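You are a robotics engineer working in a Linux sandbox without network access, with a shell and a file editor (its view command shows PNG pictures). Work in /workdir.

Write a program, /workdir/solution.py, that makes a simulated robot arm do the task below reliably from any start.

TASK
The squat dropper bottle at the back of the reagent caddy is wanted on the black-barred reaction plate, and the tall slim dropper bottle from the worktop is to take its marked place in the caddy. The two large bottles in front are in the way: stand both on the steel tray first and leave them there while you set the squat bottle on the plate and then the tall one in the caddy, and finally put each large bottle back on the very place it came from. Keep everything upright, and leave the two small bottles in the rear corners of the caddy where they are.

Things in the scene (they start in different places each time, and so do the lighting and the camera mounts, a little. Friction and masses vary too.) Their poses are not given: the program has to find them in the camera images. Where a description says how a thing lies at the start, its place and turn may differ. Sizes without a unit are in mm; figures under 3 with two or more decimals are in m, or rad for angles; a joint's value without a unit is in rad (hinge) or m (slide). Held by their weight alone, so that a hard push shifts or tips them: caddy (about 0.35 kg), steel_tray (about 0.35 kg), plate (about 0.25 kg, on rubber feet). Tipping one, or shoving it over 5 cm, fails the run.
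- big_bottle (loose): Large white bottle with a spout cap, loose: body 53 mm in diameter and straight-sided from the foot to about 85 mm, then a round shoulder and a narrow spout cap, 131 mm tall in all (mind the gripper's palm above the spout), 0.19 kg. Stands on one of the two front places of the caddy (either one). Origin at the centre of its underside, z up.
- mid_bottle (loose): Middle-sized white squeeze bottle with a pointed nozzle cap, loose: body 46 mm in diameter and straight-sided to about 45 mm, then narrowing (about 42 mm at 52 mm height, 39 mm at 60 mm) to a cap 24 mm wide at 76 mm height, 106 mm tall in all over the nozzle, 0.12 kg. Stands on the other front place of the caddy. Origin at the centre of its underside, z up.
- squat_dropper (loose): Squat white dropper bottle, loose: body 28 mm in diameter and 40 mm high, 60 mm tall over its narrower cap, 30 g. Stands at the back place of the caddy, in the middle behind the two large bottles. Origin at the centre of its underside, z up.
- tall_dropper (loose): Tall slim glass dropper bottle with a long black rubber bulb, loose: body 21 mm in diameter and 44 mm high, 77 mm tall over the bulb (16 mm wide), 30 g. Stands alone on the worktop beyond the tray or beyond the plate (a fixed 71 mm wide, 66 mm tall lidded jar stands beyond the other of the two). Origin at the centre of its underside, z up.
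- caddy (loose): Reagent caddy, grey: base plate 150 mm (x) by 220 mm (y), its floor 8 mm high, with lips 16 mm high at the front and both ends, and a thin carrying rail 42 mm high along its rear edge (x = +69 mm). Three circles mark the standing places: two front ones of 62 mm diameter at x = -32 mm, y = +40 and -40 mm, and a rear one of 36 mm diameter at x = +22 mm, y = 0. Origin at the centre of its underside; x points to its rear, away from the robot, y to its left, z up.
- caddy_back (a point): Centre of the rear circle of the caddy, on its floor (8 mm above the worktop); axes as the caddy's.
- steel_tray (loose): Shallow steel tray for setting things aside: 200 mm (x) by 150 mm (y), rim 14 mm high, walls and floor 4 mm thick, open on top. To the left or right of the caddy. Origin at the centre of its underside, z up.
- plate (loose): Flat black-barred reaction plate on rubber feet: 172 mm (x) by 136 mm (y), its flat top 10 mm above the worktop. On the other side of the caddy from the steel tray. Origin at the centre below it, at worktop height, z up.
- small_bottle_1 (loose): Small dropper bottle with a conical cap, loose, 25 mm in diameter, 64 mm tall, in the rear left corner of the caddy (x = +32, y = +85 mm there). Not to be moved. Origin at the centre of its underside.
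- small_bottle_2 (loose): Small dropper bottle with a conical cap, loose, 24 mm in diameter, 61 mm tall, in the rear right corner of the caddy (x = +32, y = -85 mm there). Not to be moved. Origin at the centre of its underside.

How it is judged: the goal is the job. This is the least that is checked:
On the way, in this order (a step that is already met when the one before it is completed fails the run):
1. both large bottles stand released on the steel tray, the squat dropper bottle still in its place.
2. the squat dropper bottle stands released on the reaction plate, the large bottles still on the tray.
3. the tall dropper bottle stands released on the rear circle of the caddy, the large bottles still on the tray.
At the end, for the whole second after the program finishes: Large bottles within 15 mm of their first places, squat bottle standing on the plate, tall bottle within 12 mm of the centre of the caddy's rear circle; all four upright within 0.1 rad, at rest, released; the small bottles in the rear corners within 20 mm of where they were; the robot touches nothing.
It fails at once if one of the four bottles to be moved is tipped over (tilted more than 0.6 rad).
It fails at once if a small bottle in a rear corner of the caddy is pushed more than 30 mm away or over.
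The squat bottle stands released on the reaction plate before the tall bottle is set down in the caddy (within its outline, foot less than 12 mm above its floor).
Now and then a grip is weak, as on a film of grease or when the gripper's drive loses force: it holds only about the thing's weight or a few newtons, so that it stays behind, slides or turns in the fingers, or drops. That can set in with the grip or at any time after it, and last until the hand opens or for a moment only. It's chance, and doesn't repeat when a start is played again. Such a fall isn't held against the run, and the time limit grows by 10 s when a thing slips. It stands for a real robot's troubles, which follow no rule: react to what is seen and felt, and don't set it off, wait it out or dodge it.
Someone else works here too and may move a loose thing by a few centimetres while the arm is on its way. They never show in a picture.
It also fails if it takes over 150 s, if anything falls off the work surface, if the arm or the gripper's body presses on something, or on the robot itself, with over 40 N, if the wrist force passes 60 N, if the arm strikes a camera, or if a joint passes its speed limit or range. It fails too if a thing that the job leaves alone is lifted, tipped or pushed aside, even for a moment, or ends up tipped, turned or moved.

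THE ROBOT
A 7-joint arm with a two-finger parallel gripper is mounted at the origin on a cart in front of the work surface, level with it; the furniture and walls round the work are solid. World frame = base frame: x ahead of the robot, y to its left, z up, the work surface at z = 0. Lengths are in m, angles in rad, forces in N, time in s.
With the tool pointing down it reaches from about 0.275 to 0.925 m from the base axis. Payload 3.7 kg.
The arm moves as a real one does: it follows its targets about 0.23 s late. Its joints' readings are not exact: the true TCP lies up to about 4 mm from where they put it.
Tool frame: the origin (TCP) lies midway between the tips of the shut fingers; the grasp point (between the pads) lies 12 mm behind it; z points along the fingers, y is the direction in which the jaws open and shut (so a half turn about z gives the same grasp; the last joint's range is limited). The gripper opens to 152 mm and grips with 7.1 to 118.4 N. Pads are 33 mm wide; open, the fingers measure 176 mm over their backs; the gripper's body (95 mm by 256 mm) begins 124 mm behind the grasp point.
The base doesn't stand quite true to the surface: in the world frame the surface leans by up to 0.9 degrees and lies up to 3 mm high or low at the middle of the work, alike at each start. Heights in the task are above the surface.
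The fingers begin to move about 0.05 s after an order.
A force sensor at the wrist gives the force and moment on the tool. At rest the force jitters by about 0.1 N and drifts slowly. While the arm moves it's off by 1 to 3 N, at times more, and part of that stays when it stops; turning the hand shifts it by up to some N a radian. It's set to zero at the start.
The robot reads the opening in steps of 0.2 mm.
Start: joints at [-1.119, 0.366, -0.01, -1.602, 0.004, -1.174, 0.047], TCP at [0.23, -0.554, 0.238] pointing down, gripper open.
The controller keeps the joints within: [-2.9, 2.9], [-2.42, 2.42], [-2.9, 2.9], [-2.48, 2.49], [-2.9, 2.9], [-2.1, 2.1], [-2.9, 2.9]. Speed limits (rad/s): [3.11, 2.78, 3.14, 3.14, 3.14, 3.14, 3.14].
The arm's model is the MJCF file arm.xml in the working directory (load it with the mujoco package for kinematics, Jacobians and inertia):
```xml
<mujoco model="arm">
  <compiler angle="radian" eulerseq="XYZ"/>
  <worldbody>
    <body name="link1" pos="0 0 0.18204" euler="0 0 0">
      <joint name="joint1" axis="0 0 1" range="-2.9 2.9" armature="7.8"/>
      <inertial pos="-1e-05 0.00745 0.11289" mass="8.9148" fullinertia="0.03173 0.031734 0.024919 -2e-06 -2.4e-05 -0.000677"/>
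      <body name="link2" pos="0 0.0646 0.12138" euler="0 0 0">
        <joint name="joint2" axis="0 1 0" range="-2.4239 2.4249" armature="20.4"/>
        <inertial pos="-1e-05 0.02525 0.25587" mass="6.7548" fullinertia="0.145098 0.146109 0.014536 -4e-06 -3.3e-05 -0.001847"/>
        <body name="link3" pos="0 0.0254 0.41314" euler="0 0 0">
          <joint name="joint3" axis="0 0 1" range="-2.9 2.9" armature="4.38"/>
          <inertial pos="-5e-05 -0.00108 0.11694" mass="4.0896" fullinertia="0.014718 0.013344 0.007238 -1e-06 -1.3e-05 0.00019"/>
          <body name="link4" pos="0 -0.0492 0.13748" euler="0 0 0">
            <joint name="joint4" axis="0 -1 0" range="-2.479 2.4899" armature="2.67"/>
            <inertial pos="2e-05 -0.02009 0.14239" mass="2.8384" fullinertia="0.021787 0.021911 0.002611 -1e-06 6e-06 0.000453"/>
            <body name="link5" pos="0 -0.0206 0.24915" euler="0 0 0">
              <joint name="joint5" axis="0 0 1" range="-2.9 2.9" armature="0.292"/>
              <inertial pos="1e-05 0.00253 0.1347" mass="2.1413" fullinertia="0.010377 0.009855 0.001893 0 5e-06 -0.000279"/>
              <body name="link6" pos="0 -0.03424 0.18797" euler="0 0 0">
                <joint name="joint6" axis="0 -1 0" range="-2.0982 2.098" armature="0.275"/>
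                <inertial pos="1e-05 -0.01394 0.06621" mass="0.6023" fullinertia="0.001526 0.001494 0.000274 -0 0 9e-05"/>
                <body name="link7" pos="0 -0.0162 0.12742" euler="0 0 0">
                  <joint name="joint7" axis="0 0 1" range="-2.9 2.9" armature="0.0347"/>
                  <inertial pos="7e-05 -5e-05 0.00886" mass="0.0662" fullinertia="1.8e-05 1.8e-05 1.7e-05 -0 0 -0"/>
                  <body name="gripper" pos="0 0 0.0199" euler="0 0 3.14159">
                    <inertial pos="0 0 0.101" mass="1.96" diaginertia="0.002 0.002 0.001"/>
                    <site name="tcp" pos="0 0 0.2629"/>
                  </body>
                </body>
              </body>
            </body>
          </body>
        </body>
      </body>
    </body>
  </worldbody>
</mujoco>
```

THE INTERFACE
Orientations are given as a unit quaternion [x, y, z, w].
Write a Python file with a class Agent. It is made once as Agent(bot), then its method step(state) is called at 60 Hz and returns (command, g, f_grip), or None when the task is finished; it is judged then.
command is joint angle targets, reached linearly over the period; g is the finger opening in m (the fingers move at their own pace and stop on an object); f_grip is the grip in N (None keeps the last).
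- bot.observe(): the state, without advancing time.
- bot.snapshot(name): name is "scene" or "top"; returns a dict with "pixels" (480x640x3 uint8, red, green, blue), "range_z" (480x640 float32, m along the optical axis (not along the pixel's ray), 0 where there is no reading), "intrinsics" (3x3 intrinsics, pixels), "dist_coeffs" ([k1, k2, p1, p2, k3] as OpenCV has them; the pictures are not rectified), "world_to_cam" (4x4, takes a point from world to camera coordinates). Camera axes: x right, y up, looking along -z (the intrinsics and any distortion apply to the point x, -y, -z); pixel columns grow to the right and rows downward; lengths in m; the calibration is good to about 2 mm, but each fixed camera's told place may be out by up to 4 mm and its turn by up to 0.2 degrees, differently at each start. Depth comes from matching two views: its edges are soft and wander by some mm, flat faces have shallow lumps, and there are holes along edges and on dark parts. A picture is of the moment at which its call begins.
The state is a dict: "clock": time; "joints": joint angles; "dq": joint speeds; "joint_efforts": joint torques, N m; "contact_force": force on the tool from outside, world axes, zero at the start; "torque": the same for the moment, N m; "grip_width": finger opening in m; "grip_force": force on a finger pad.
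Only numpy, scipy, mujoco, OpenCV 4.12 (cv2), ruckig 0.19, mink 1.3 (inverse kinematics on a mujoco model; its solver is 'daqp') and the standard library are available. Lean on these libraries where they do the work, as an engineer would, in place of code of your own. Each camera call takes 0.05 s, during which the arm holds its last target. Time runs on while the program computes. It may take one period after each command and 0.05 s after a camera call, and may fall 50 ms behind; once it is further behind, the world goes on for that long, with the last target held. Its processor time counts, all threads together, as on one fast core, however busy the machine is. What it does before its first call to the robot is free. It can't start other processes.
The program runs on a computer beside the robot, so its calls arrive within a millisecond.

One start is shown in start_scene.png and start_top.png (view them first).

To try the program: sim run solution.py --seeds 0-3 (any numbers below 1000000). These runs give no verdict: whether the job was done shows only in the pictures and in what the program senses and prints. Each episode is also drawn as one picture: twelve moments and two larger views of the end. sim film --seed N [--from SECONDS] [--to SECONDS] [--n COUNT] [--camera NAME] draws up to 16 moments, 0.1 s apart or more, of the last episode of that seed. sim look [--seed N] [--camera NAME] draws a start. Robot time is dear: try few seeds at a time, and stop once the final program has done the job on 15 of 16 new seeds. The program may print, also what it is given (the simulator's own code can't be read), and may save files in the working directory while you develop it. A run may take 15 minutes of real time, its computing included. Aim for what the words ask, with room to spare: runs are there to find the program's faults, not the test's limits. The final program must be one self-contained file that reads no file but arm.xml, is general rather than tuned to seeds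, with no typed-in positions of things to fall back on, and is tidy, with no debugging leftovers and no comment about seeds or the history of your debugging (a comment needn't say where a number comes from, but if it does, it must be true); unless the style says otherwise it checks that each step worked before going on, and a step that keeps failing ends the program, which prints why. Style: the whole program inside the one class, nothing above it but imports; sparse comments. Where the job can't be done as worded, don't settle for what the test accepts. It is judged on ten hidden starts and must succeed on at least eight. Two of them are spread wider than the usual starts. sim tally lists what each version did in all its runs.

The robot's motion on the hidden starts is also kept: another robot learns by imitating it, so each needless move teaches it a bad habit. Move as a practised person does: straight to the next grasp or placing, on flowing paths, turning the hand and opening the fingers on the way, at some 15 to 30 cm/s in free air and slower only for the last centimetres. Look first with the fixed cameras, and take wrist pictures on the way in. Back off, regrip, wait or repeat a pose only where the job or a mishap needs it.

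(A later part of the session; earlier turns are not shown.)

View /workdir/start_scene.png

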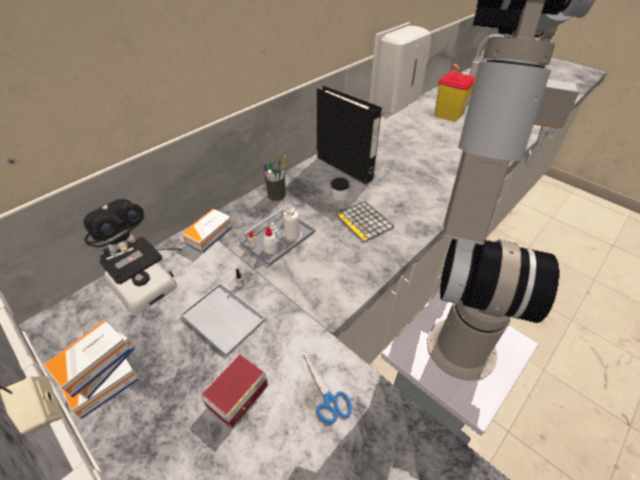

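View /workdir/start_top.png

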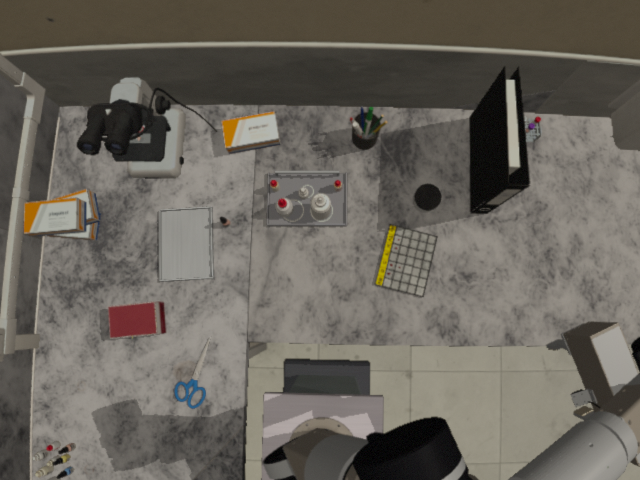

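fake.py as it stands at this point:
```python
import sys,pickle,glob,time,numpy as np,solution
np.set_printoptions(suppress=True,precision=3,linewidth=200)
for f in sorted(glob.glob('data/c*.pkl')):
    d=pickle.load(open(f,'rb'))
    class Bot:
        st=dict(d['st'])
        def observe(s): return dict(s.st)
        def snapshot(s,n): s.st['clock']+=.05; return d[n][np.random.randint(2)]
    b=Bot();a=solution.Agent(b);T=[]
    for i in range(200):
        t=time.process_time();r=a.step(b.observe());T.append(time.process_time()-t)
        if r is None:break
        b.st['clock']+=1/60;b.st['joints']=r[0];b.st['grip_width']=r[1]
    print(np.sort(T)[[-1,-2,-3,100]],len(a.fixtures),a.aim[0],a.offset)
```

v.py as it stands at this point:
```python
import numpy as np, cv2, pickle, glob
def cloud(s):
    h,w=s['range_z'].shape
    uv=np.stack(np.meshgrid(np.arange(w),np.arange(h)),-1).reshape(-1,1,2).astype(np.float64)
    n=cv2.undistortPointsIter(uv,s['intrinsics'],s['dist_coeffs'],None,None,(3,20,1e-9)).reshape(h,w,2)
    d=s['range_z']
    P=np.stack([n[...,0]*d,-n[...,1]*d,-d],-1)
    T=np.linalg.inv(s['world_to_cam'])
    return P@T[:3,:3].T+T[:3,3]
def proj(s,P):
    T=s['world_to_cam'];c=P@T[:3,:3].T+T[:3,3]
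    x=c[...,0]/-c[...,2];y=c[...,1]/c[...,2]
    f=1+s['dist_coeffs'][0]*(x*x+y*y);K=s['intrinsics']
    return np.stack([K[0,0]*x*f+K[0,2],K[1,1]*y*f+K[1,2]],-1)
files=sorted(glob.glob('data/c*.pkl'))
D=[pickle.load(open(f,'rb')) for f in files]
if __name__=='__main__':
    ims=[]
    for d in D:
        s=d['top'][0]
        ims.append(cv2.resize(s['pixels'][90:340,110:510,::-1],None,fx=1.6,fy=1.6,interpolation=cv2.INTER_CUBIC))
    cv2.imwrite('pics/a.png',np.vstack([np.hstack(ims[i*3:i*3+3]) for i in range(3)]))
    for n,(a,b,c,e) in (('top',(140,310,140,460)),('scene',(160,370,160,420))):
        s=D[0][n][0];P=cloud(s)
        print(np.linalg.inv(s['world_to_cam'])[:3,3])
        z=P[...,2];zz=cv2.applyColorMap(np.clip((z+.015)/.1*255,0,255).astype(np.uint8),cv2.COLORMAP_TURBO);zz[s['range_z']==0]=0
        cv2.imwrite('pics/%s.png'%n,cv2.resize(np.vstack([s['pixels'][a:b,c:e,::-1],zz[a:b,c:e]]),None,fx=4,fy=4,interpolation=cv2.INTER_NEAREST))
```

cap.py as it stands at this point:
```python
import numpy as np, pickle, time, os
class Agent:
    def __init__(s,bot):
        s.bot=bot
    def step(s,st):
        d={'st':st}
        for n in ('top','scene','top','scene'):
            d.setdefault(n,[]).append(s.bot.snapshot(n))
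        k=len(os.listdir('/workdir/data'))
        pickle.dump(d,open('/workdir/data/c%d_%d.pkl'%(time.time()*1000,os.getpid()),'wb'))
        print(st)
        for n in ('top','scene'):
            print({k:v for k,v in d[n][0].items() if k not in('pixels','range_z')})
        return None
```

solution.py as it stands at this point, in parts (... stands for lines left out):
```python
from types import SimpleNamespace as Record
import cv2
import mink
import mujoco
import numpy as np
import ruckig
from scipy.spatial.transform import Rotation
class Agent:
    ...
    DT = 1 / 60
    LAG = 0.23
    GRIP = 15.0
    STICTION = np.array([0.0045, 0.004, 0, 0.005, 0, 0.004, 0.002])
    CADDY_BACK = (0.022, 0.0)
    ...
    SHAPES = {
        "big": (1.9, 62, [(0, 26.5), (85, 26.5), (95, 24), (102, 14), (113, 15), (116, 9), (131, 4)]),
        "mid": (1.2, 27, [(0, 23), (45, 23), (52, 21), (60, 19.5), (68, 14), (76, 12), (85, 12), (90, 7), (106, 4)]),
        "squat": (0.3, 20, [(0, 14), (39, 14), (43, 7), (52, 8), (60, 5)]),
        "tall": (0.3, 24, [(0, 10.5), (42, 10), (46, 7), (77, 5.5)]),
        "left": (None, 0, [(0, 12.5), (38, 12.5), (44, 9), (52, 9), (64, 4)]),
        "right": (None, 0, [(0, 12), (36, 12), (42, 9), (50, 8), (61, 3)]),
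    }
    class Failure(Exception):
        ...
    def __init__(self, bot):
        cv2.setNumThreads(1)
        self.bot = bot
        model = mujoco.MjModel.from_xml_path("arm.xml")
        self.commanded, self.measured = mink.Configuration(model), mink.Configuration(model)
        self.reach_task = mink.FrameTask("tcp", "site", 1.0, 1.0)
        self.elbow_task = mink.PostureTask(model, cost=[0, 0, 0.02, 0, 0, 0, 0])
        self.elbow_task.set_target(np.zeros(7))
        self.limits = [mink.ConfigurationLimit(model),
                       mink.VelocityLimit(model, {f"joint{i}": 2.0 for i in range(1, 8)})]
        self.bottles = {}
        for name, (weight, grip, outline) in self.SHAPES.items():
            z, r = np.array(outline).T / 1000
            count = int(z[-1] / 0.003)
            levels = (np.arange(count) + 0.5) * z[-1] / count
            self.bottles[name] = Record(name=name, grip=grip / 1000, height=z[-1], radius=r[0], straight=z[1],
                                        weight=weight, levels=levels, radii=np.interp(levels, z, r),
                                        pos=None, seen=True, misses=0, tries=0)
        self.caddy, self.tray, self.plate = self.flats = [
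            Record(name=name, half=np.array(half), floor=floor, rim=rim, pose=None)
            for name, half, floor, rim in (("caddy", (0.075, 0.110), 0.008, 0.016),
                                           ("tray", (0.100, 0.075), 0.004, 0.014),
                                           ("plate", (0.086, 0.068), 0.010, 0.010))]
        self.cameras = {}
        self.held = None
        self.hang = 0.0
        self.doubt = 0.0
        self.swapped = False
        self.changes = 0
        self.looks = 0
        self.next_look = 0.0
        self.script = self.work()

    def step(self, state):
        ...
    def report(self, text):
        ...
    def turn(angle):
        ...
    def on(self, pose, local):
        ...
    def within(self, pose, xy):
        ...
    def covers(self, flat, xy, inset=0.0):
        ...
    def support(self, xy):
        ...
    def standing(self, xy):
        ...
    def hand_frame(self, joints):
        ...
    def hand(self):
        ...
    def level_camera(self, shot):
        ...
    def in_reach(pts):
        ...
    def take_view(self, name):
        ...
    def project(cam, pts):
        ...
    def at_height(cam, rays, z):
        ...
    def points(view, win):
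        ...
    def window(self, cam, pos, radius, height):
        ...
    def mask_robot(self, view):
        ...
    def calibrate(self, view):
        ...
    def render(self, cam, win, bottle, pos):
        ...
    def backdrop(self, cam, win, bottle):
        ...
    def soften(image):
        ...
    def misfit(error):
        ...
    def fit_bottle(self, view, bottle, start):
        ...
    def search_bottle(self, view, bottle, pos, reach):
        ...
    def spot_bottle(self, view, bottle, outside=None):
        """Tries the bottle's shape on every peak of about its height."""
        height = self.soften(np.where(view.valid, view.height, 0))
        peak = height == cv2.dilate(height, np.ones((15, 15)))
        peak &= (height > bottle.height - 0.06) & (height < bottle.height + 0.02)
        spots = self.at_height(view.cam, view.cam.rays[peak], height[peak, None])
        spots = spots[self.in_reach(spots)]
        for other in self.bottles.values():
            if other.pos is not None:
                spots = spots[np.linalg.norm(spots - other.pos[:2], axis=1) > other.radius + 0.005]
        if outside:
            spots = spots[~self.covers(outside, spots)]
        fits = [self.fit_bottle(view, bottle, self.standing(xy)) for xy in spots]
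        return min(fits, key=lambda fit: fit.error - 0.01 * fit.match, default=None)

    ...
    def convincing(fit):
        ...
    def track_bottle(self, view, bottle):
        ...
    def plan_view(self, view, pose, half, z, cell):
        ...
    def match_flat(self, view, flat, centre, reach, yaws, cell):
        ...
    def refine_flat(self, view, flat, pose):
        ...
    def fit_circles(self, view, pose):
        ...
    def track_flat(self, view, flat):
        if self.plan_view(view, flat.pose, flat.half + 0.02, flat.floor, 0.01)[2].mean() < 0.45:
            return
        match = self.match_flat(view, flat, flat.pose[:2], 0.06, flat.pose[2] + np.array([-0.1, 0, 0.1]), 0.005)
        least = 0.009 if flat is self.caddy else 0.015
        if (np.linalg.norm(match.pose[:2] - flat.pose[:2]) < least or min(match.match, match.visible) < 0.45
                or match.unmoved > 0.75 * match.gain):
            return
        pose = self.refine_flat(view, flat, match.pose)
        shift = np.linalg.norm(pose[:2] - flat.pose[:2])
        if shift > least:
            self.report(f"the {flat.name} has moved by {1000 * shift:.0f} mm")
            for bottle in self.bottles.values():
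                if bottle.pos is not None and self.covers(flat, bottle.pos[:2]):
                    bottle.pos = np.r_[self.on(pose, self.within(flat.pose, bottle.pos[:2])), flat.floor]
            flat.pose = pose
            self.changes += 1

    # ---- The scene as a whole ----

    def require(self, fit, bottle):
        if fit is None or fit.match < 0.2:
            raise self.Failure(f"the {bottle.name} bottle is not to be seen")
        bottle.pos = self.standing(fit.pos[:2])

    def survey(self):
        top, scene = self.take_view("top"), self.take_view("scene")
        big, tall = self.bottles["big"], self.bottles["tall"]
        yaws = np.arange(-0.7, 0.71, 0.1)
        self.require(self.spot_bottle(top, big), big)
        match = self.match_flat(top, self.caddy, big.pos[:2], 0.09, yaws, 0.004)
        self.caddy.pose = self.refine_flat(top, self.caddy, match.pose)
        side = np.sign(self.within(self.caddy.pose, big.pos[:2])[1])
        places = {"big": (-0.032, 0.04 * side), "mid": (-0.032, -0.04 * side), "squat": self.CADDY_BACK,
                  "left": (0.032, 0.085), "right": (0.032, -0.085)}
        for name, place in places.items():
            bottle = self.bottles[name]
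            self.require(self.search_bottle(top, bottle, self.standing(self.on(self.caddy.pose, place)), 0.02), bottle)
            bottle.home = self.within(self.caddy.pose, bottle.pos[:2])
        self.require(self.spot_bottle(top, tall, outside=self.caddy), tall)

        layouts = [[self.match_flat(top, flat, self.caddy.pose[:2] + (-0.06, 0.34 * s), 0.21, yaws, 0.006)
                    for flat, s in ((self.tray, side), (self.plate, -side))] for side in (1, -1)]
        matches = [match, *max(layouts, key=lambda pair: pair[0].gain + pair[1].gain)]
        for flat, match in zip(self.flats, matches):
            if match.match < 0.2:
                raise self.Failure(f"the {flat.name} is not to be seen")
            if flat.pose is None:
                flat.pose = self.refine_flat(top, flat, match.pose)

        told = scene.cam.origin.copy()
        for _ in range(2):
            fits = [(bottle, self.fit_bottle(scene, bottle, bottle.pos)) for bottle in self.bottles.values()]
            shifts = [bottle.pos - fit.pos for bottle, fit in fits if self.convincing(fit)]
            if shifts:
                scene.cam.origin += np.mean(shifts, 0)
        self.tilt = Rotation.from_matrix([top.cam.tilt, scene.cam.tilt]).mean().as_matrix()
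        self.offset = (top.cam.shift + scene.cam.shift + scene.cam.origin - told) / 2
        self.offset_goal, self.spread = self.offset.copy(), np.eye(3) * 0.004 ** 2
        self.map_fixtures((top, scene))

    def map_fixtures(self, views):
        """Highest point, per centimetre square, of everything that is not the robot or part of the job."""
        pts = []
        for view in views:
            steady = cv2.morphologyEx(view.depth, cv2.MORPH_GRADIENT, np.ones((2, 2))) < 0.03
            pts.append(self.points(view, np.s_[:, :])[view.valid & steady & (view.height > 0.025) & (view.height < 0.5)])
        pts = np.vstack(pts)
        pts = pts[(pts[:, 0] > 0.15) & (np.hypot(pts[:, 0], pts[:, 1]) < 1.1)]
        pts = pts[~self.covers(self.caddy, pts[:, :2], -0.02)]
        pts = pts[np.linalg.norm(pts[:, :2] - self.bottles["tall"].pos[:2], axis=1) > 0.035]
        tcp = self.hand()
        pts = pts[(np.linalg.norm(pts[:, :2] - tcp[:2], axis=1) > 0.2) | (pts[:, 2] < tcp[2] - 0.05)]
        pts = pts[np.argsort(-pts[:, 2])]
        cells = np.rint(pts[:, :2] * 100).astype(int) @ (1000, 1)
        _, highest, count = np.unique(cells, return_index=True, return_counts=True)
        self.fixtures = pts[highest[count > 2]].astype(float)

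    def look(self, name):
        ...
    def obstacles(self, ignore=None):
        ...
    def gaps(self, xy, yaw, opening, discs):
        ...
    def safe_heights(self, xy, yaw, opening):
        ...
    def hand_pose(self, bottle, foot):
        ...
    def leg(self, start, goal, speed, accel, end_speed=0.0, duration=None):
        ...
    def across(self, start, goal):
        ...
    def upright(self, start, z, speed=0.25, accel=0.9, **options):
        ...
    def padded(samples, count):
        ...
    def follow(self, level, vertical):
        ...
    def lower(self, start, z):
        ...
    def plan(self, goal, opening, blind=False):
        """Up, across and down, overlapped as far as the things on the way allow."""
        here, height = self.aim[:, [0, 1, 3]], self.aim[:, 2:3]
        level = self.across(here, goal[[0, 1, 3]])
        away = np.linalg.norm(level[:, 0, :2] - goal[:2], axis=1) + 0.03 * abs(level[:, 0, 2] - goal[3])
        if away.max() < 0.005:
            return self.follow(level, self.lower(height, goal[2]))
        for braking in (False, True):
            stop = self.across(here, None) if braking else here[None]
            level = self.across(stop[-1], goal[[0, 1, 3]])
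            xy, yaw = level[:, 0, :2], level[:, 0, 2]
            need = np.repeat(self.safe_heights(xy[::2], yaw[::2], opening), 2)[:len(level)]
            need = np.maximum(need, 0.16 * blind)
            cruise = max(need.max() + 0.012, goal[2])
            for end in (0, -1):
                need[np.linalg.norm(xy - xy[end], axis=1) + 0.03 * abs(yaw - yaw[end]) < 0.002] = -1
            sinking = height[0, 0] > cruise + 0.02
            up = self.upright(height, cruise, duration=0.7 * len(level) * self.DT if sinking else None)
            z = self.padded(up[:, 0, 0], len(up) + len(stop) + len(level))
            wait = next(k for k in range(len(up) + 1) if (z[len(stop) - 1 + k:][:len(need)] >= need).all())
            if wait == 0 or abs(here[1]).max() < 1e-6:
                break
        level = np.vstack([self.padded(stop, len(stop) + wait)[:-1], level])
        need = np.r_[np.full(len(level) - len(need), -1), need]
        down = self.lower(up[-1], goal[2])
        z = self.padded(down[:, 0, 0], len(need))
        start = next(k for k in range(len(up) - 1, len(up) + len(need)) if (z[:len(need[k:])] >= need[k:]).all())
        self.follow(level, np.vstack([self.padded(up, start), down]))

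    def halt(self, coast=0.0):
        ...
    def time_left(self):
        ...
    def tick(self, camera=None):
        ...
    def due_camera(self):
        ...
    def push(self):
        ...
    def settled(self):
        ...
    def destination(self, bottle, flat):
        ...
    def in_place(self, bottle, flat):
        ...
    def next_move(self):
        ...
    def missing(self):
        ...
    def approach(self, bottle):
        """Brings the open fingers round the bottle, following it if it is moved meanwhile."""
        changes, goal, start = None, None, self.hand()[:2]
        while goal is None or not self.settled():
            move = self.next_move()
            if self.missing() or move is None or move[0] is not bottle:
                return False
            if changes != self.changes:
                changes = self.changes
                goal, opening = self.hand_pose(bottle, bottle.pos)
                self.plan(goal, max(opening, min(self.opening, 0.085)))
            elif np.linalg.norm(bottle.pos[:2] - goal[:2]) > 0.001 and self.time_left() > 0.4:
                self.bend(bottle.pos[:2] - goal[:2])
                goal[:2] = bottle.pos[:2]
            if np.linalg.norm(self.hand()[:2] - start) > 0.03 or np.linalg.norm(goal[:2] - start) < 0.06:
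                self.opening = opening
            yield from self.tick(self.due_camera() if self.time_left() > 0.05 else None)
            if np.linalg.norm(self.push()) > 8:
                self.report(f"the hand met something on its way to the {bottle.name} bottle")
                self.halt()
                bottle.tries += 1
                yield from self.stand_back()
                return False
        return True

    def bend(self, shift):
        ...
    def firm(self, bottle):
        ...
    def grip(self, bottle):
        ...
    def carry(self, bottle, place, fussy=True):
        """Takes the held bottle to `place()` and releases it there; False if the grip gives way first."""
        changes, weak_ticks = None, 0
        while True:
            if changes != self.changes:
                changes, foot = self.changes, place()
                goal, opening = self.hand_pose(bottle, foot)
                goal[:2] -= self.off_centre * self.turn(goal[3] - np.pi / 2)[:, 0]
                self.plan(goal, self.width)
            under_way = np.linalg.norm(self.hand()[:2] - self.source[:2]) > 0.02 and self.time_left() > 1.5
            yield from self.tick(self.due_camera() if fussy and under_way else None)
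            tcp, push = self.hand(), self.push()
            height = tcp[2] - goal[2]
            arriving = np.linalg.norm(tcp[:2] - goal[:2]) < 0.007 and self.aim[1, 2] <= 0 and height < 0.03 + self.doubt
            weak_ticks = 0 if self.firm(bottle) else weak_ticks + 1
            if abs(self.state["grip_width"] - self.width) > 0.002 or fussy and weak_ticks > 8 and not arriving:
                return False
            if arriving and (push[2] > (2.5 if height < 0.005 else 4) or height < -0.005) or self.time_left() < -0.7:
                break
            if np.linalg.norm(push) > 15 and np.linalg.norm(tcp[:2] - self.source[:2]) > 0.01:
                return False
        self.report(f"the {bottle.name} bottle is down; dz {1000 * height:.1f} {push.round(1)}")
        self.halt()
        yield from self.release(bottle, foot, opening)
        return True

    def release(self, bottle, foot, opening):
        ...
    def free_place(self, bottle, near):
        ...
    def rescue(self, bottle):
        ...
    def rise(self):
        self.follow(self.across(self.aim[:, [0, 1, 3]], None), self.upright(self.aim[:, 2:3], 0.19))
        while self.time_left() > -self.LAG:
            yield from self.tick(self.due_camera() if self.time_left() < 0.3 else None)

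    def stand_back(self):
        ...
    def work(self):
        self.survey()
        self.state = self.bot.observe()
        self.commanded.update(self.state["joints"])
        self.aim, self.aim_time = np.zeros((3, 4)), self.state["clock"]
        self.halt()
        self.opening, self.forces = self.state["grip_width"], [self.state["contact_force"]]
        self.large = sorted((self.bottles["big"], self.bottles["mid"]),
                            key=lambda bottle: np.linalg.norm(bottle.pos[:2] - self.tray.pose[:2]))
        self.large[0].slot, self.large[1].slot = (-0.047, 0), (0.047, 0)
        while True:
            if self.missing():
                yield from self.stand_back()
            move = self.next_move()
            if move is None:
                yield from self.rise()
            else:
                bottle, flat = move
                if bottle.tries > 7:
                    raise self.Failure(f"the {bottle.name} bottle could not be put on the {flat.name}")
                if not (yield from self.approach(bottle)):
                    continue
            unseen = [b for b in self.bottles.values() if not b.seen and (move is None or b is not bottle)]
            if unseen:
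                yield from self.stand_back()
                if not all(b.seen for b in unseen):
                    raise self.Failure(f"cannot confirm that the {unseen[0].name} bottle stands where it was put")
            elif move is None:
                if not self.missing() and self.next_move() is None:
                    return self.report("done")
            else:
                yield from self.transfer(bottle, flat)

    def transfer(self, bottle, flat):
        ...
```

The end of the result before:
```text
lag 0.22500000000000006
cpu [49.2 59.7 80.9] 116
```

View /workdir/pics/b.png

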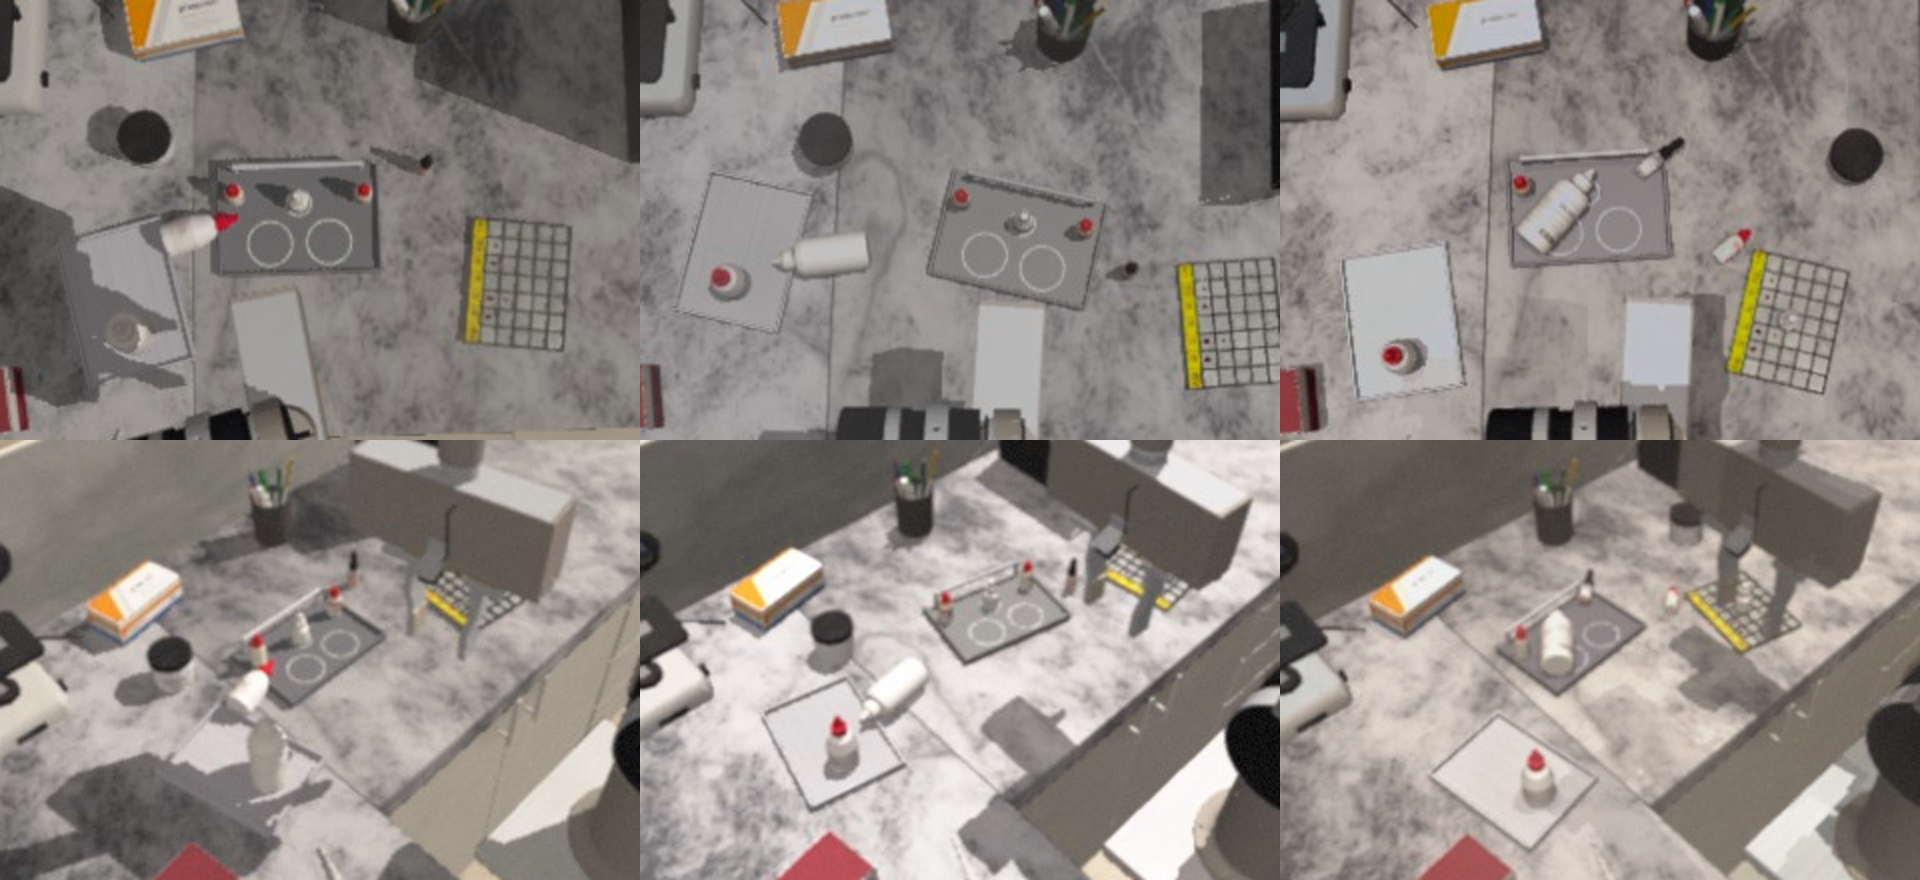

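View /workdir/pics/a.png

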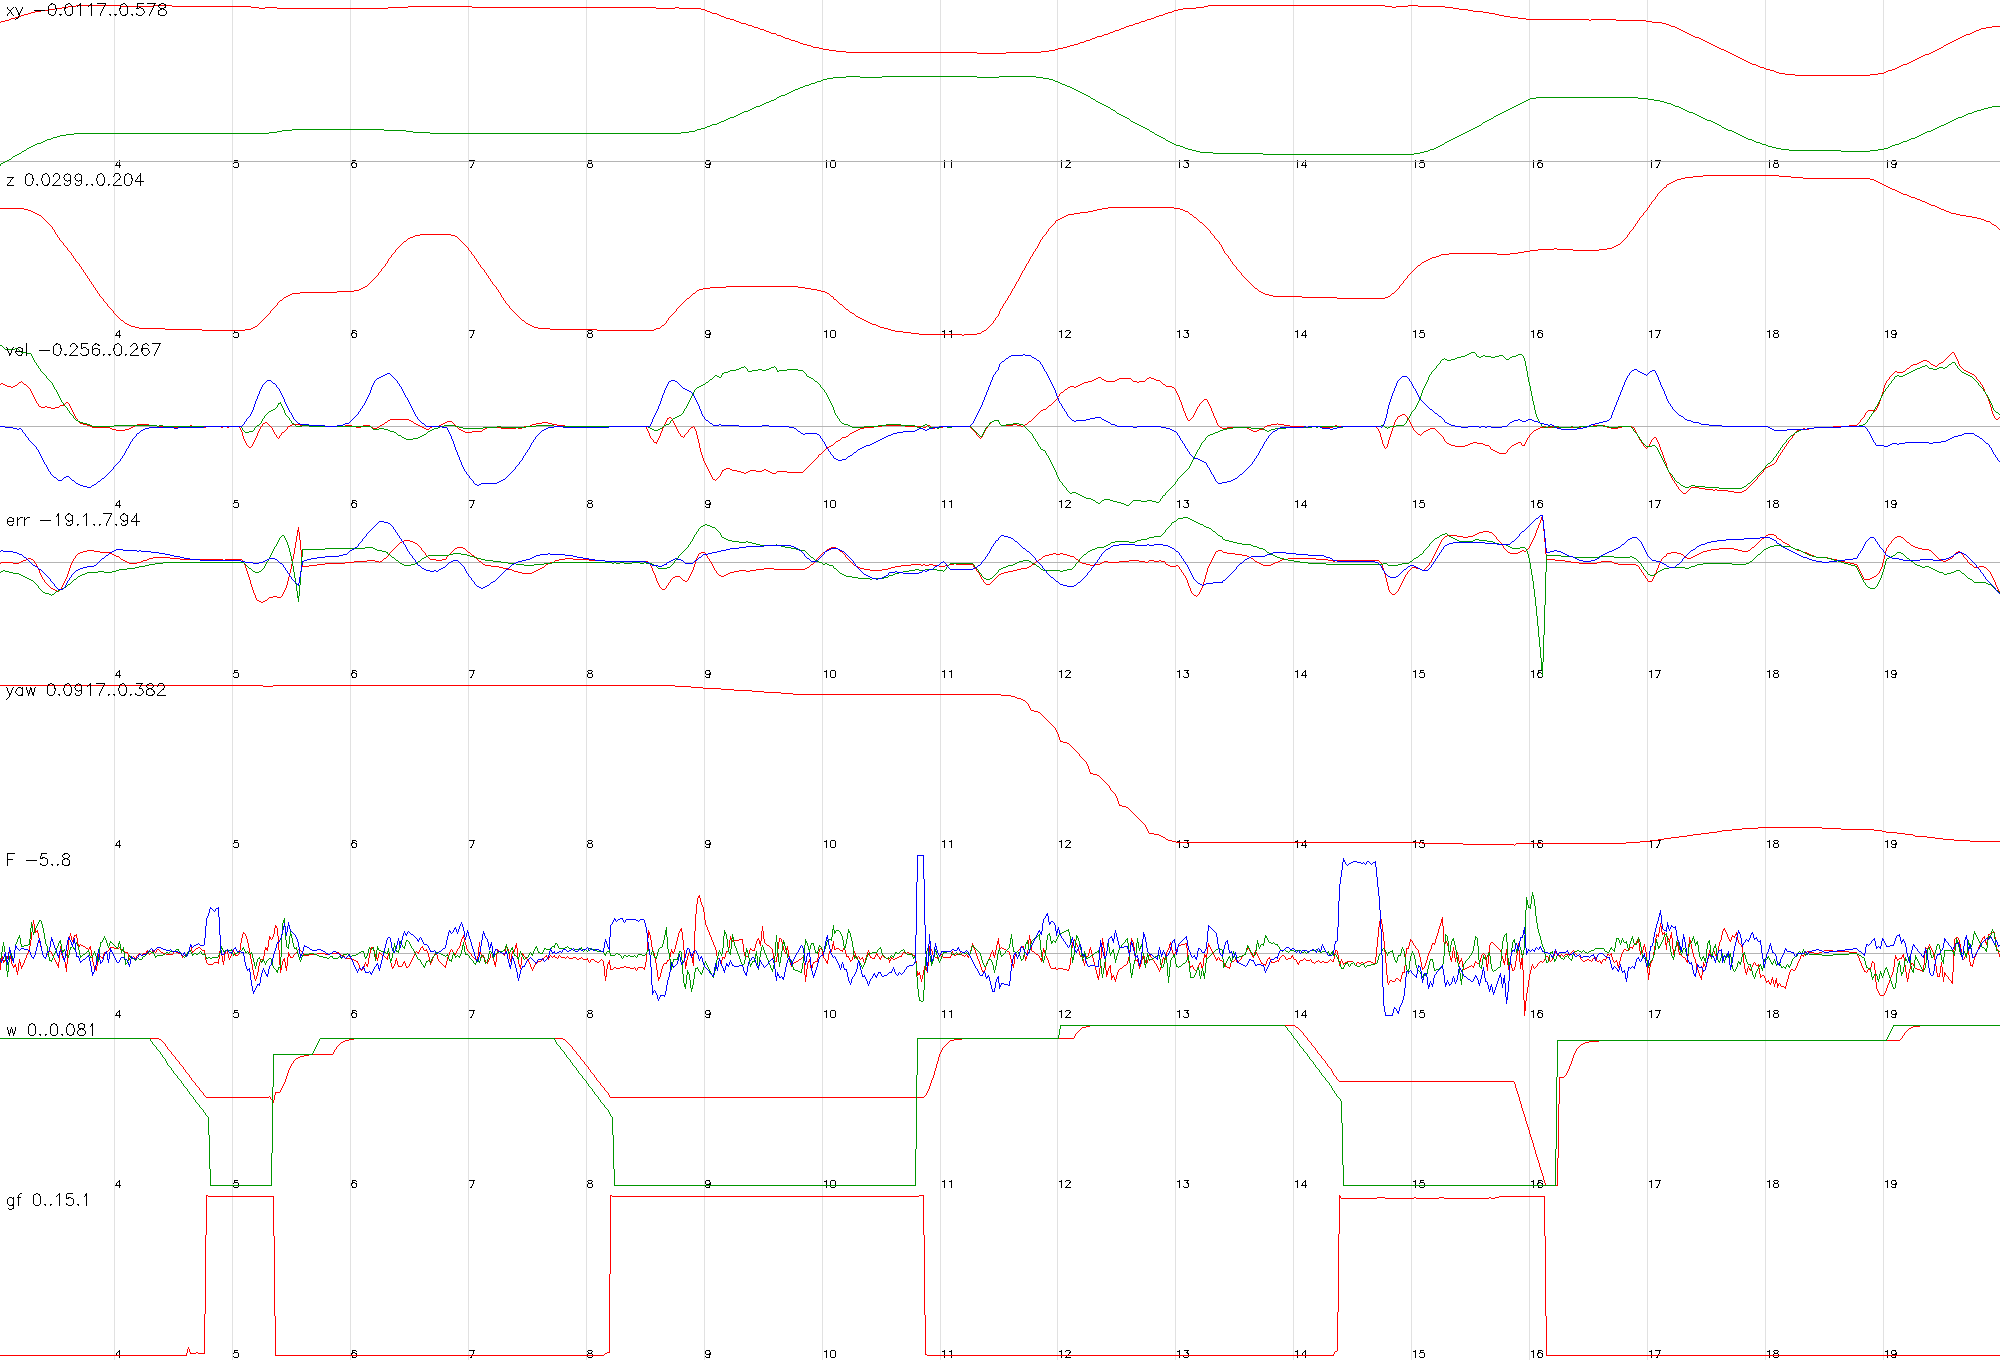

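```bash
cd /workdir; python - <<'E'
s=open('solution.py').read()
def rep(a,b):
    global s
    assert s.count(a)==1,(s.count(a),a); s=s.replace(a,b)
def between(a,b,new):
    global s
    i=s.index(a);j=s.index(b,i) if b else len(s);s=s[:i]+new+s[j:]
rep("rim=rim, pose=None)","rim=rim, pose=None, rough=False)")
between("        least = 0.009 if flat","    # ---- The scene as a whole",'''        least = 0.009 if flat is self.caddy else 0.015
        moved = np.linalg.norm(match.pose[:2] - flat.pose[:2]) > least and match.unmoved < 0.75 * match.gain
        better_view = flat.rough and view.name == "top" and match.visible > 0.65
        if min(match.match, match.visible) < 0.45 or not (moved or better_view):
            return
        pose = self.refine_flat(view, flat, match.pose)
        shift = np.linalg.norm(pose[:2] - flat.pose[:2])
        if shift > least:
            self.report(f"the {flat.name} has moved by {1000 * shift:.0f} mm")
            for bottle in self.bottles.values():
                if bottle.pos is not None and self.covers(flat, bottle.pos[:2]):
                    bottle.pos = np.r_[self.on(pose, self.within(flat.pose, bottle.pos[:2])), flat.floor]
            flat.pose, flat.rough = pose, True
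            self.changes += 1
        elif better_view:
            flat.pose, flat.rough = pose, False

''')
rep("        height = self.soften(np.where(view.valid, view.height, 0))\n","        height = self.soften(view.height * view.valid) / (self.soften(view.valid.astype(np.float32)) + 0.05)\n")
rep("self.standing(self.on(self.caddy.pose, place)), 0.02), bottle)","start, 0.03), bottle)")
rep("            bottle = self.bottles[name]\n","            bottle, start = self.bottles[name], self.standing(self.on(self.caddy.pose, place))\n")
rep("        self.require(self.spot_bottle(top, tall, outside=self.caddy), tall)\n","")
between("        told = scene.cam","    def map_fixtures",'''        self.align_cameras(top, scene)
        fits = (self.spot_bottle(view, tall, outside=self.caddy) for view in (top, scene))
        self.require(next(filter(self.convincing, fits), None), tall)
        self.map_fixtures((top, scene))

    def align_cameras(self, top, scene):
        """Shifts the scene camera to agree with the top one; the arm starts out midway between the two."""
        told = scene.cam.origin.copy()
        for _ in range(2):
            fits = [(b, self.fit_bottle(scene, b, b.pos)) for b in self.bottles.values() if b.pos is not None]
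            shifts = [bottle.pos - fit.pos for bottle, fit in fits if fit.match > 0.35 and fit.visible > 0.45]
            if shifts:
                scene.cam.origin += np.average(shifts, 0)
        self.tilt = Rotation.from_matrix([top.cam.tilt, scene.cam.tilt]).mean().as_matrix()
        self.offset = (top.cam.shift + scene.cam.shift + scene.cam.origin - told) / 2
        self.offset_goal, self.spread = self.offset.copy(), np.eye(3) * 0.004 ** 2

'''.replace('np.average','np.mean'))
rep("away.max() < 0.005","away.max() < 0.008")
rep("            need = np.maximum(need, 0.16 * blind)\n","""            half = len(need) // 2
            need[:half] = np.maximum(need[:half], self.hang + 0.045)
            need = np.maximum(need, 0.16 * blind)
""")
rep("if np.linalg.norm(self.push()) > 8:",'if np.linalg.norm(self.state["contact_force"]) > 12:')
rep("if np.linalg.norm(push) > 15 and np.linalg.norm(tcp[:2] - self.source[:2]) > 0.01:",'if np.linalg.norm(self.state["contact_force"]) > 15 and tcp[2] - self.hang > self.source[2] + 0.02:')
rep("(2.5 if height < 0.005 else 4)","(2.5 if height < 0.004 else 6)")
rep("(-0.047, 0), (0.047, 0)","(-0.046, 0), (0.046, 0)")
rep("self.aim[:, 2:3], 0.19)","self.aim[:, 2:3], 0.17)")
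open('solution.py','w').write(s)
E
sed -i "s/for n in ('top','scene','top','scene')/for n in ('top','scene')/; /print/d; /for n in ('top','scene'):$/{x;s/^/x/;/xx/{x;d};x}" cap.py; cat cap.py | tail -8; sim run cap.py --seeds 100-129 | grep -c ran
cat > t3.py <<'E'
import sys,pickle,glob,time,numpy as np,solution,cv2
np.set_printoptions(suppress=True,precision=0,linewidth=200)
ims=[]
for f in sorted(glob.glob('data/c*.pkl')):
    d=pickle.load(open(f,'rb'))
    class Bot:
        st=dict(d['st'])
        def observe(s): return dict(s.st)
        def snapshot(s,n): return d[n][0]
    b=Bot();a=solution.Agent(b)
    if a.step(b.observe()) is None: print('FAIL',f);continue
    B=a.bottles;cam=a.cameras['top']
    im=cv2.resize(d['top'][0]['pixels'][...,::-1],None,fx=1,fy=1)
    pr=lambda xy,z:(a.project(cam,np.c_[xy,np.full(len(xy),z)])).round().astype(np.int32)
    for fl,c in zip(a.flats,((0,255,0),(255,0,0),(0,0,255))):
        cv2.polylines(im,[pr(a.on(fl.pose,fl.half*[[1,1],[1,-1],[-1,-1],[-1,1]]),fl.rim)],True,c)
    for x in B.values(): cv2.circle(im,pr(x.pos[None,:2],x.pos[2]+x.height)[0],2,(0,255,255),-1)
    ims.append(im[130:345,130:490])
    for n in('top','scene'): a.look(n)
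    out=[];homes=np.r_[B['big'].home,B['mid'].home,B['squat'].home]*1e3
    def hp(x,p):
        g,o=a.hand_pose(x,p);a.aim[0]=g;D=a.obstacles(x);fi,bo,_=a.gaps(g[None,:2],g[3:],o,D)
        out.append('%.1f/%d/%d/%d'%(g[3],(o/2-x.radius)*1e3+.5,fi[0,D[:,2]>g[2]-.006].min()*1e3,bo[0,D[:,2]>g[2]+.12].min()*1e3))
    for i in range(6):
        x,fl=a.next_move();a.swapped|=i==4
        hp(x,x.pos);x.pos=None;p=a.destination(x,fl);hp(x,p);x.pos=p
    print(homes,*out)
for k in(0,1):cv2.imwrite('pics/%s.png'%'ab'[k],np.vstack([np.hstack(ims[k*20+i*5:k*20+i*5+5]) for i in range(4)]))
E
python t3.py
```

View /workdir/pics/a.png

View /workdir/pics/b.png

```text
        s.bot=bot
    def step(s,st):
        d={'st':st}
        for n in ('top','scene'):
            d.setdefault(n,[]).append(s.bot.snapshot(n))
        k=len(os.listdir('/workdir/data'))
        pickle.dump(d,open('/workdir/data/c%d_%d.pkl'%(time.time()*1000,os.getpid()),'wb'))
        return None
30
[-30.  42. -36. -57.  19.  -8.] 1.2/14/17/194 1.2/14/130/152 1.2/14/33/166 1.2/14/41/73 1.2/14/20/129 1.4/14/58/27 1.4/14/58/62 1.4/14/26/141 1.4/14/47/62 1.3/14/25/182 1.3/14/137/134 1.4/14/21/211
[-32. -65. -27.  54.   7.  -4.] 0.4/14/17/228 0.4/14/150/123 1.3/14/17/273 1.3/14/48/91 1.3/14/29/230 1.3/14/116/157 1.3/14/25/154 1.3/14/16/232 1.3/14/48/91 1.3/14/17/273 1.3/14/173/183 1.3/14/16/184
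[-32. -41. -29.  46.  18.   1.] 0.2/14/17/219 0.2/14/140/78 0.2/10/13/221 0.7/14/21/64 1.4/14/16/271 1.4/14/81/205 1.4/14/68/65 1.5/14/17/265 1.4/14/48/25 1.5/14/18/256 1.5/14/162/103 1.6/10/11/259
[-28.  41. -31. -42.  21.  -1.] -0.3/14/14/207 -0.3/14/131/151 -0.3/14/16/237 -0.2/14/14/67 1.1/14/16/236 1.1/14/78/164 1.0/14/116/25 1.1/14/16/235 1.0/14/46/140 1.0/14/20/248 1.1/14/146/225 -0.3/14/16/208
[-27.  42. -32. -39.  21.   3.] -0.3/14/15/245 -0.3/14/110/137 -0.2/14/17/231 -0.2/14/14/114 1.1/14/16/206 1.1/14/120/81 1.1/14/116/42 1.1/14/17/209 1.1/14/47/92 1.1/14/25/243 1.1/14/94/179 -0.3/14/16/245
[-29.  44. -34. -62.  17. -10.] -0.1/14/17/192 -0.1/14/70/54 -1.1/14/15/208 1.6/14/48/29 1.6/14/21/274 1.5/14/122/183 1.5/14/115/40 1.5/14/27/263 1.6/14/48/29 1.6/14/33/234 1.6/14/105/124 1.6/14/20/247
[-34. -41. -32.  42.  20.   5.] 0.4/14/14/139 0.4/14/128/135 -0.0/14/17/163 0.3/14/17/63 1.1/14/15/119 1.1/14/99/65 1.1/14/113/149 1.1/14/16/121 1.1/14/50/66 1.2/14/17/123 1.2/14/108/131 0.5/14/14/139
[-29.  39. -30. -41.  20.  -2.] -0.2/14/13/190 -0.1/14/103/24 -0.1/14/18/210 0.1/14/14/54 1.1/14/16/268 1.1/14/69/197 1.1/14/96/105 1.2/14/16/274 0.9/14/23/23 0.9/14/16/213 1.0/14/131/83 -0.2/14/15/193
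[-35.  45. -35. -41.  18.  -2.] 0.1/14/16/247 0.1/14/113/161 0.0/14/13/230 0.6/14/20/99 1.4/14/17/234 1.4/14/168/120 1.3/14/22/158 1.4/14/16/237 1.4/14/48/99 1.5/14/18/194 1.5/14/80/194 1.1/14/13/271
Traceback (most recent call last):
  File "/workdir/t3.py", line 26, in <module>
    hp(x,x.pos);x.pos=None;p=a.destination(x,fl);hp(x,p);x.pos=p
    ~~^^^^^^^^^
  File "/workdir/t3.py", line 22, in hp
    g,o=a.hand_pose(x,p);a.aim[0]=g;D=a.obstacles(x);fi,bo,_=a.gaps(g[None,:2],g[3:],o,D)
        ~~~~~~~~~~~^^^^^
  File "/workdir/solution.py", line 532, in hand_pose
    raise self.Failure(f"there is no room for the fingers round the {bottle.name} bottle")
solution.Agent.Failure: there is no room for the fingers round the tall bottle
```

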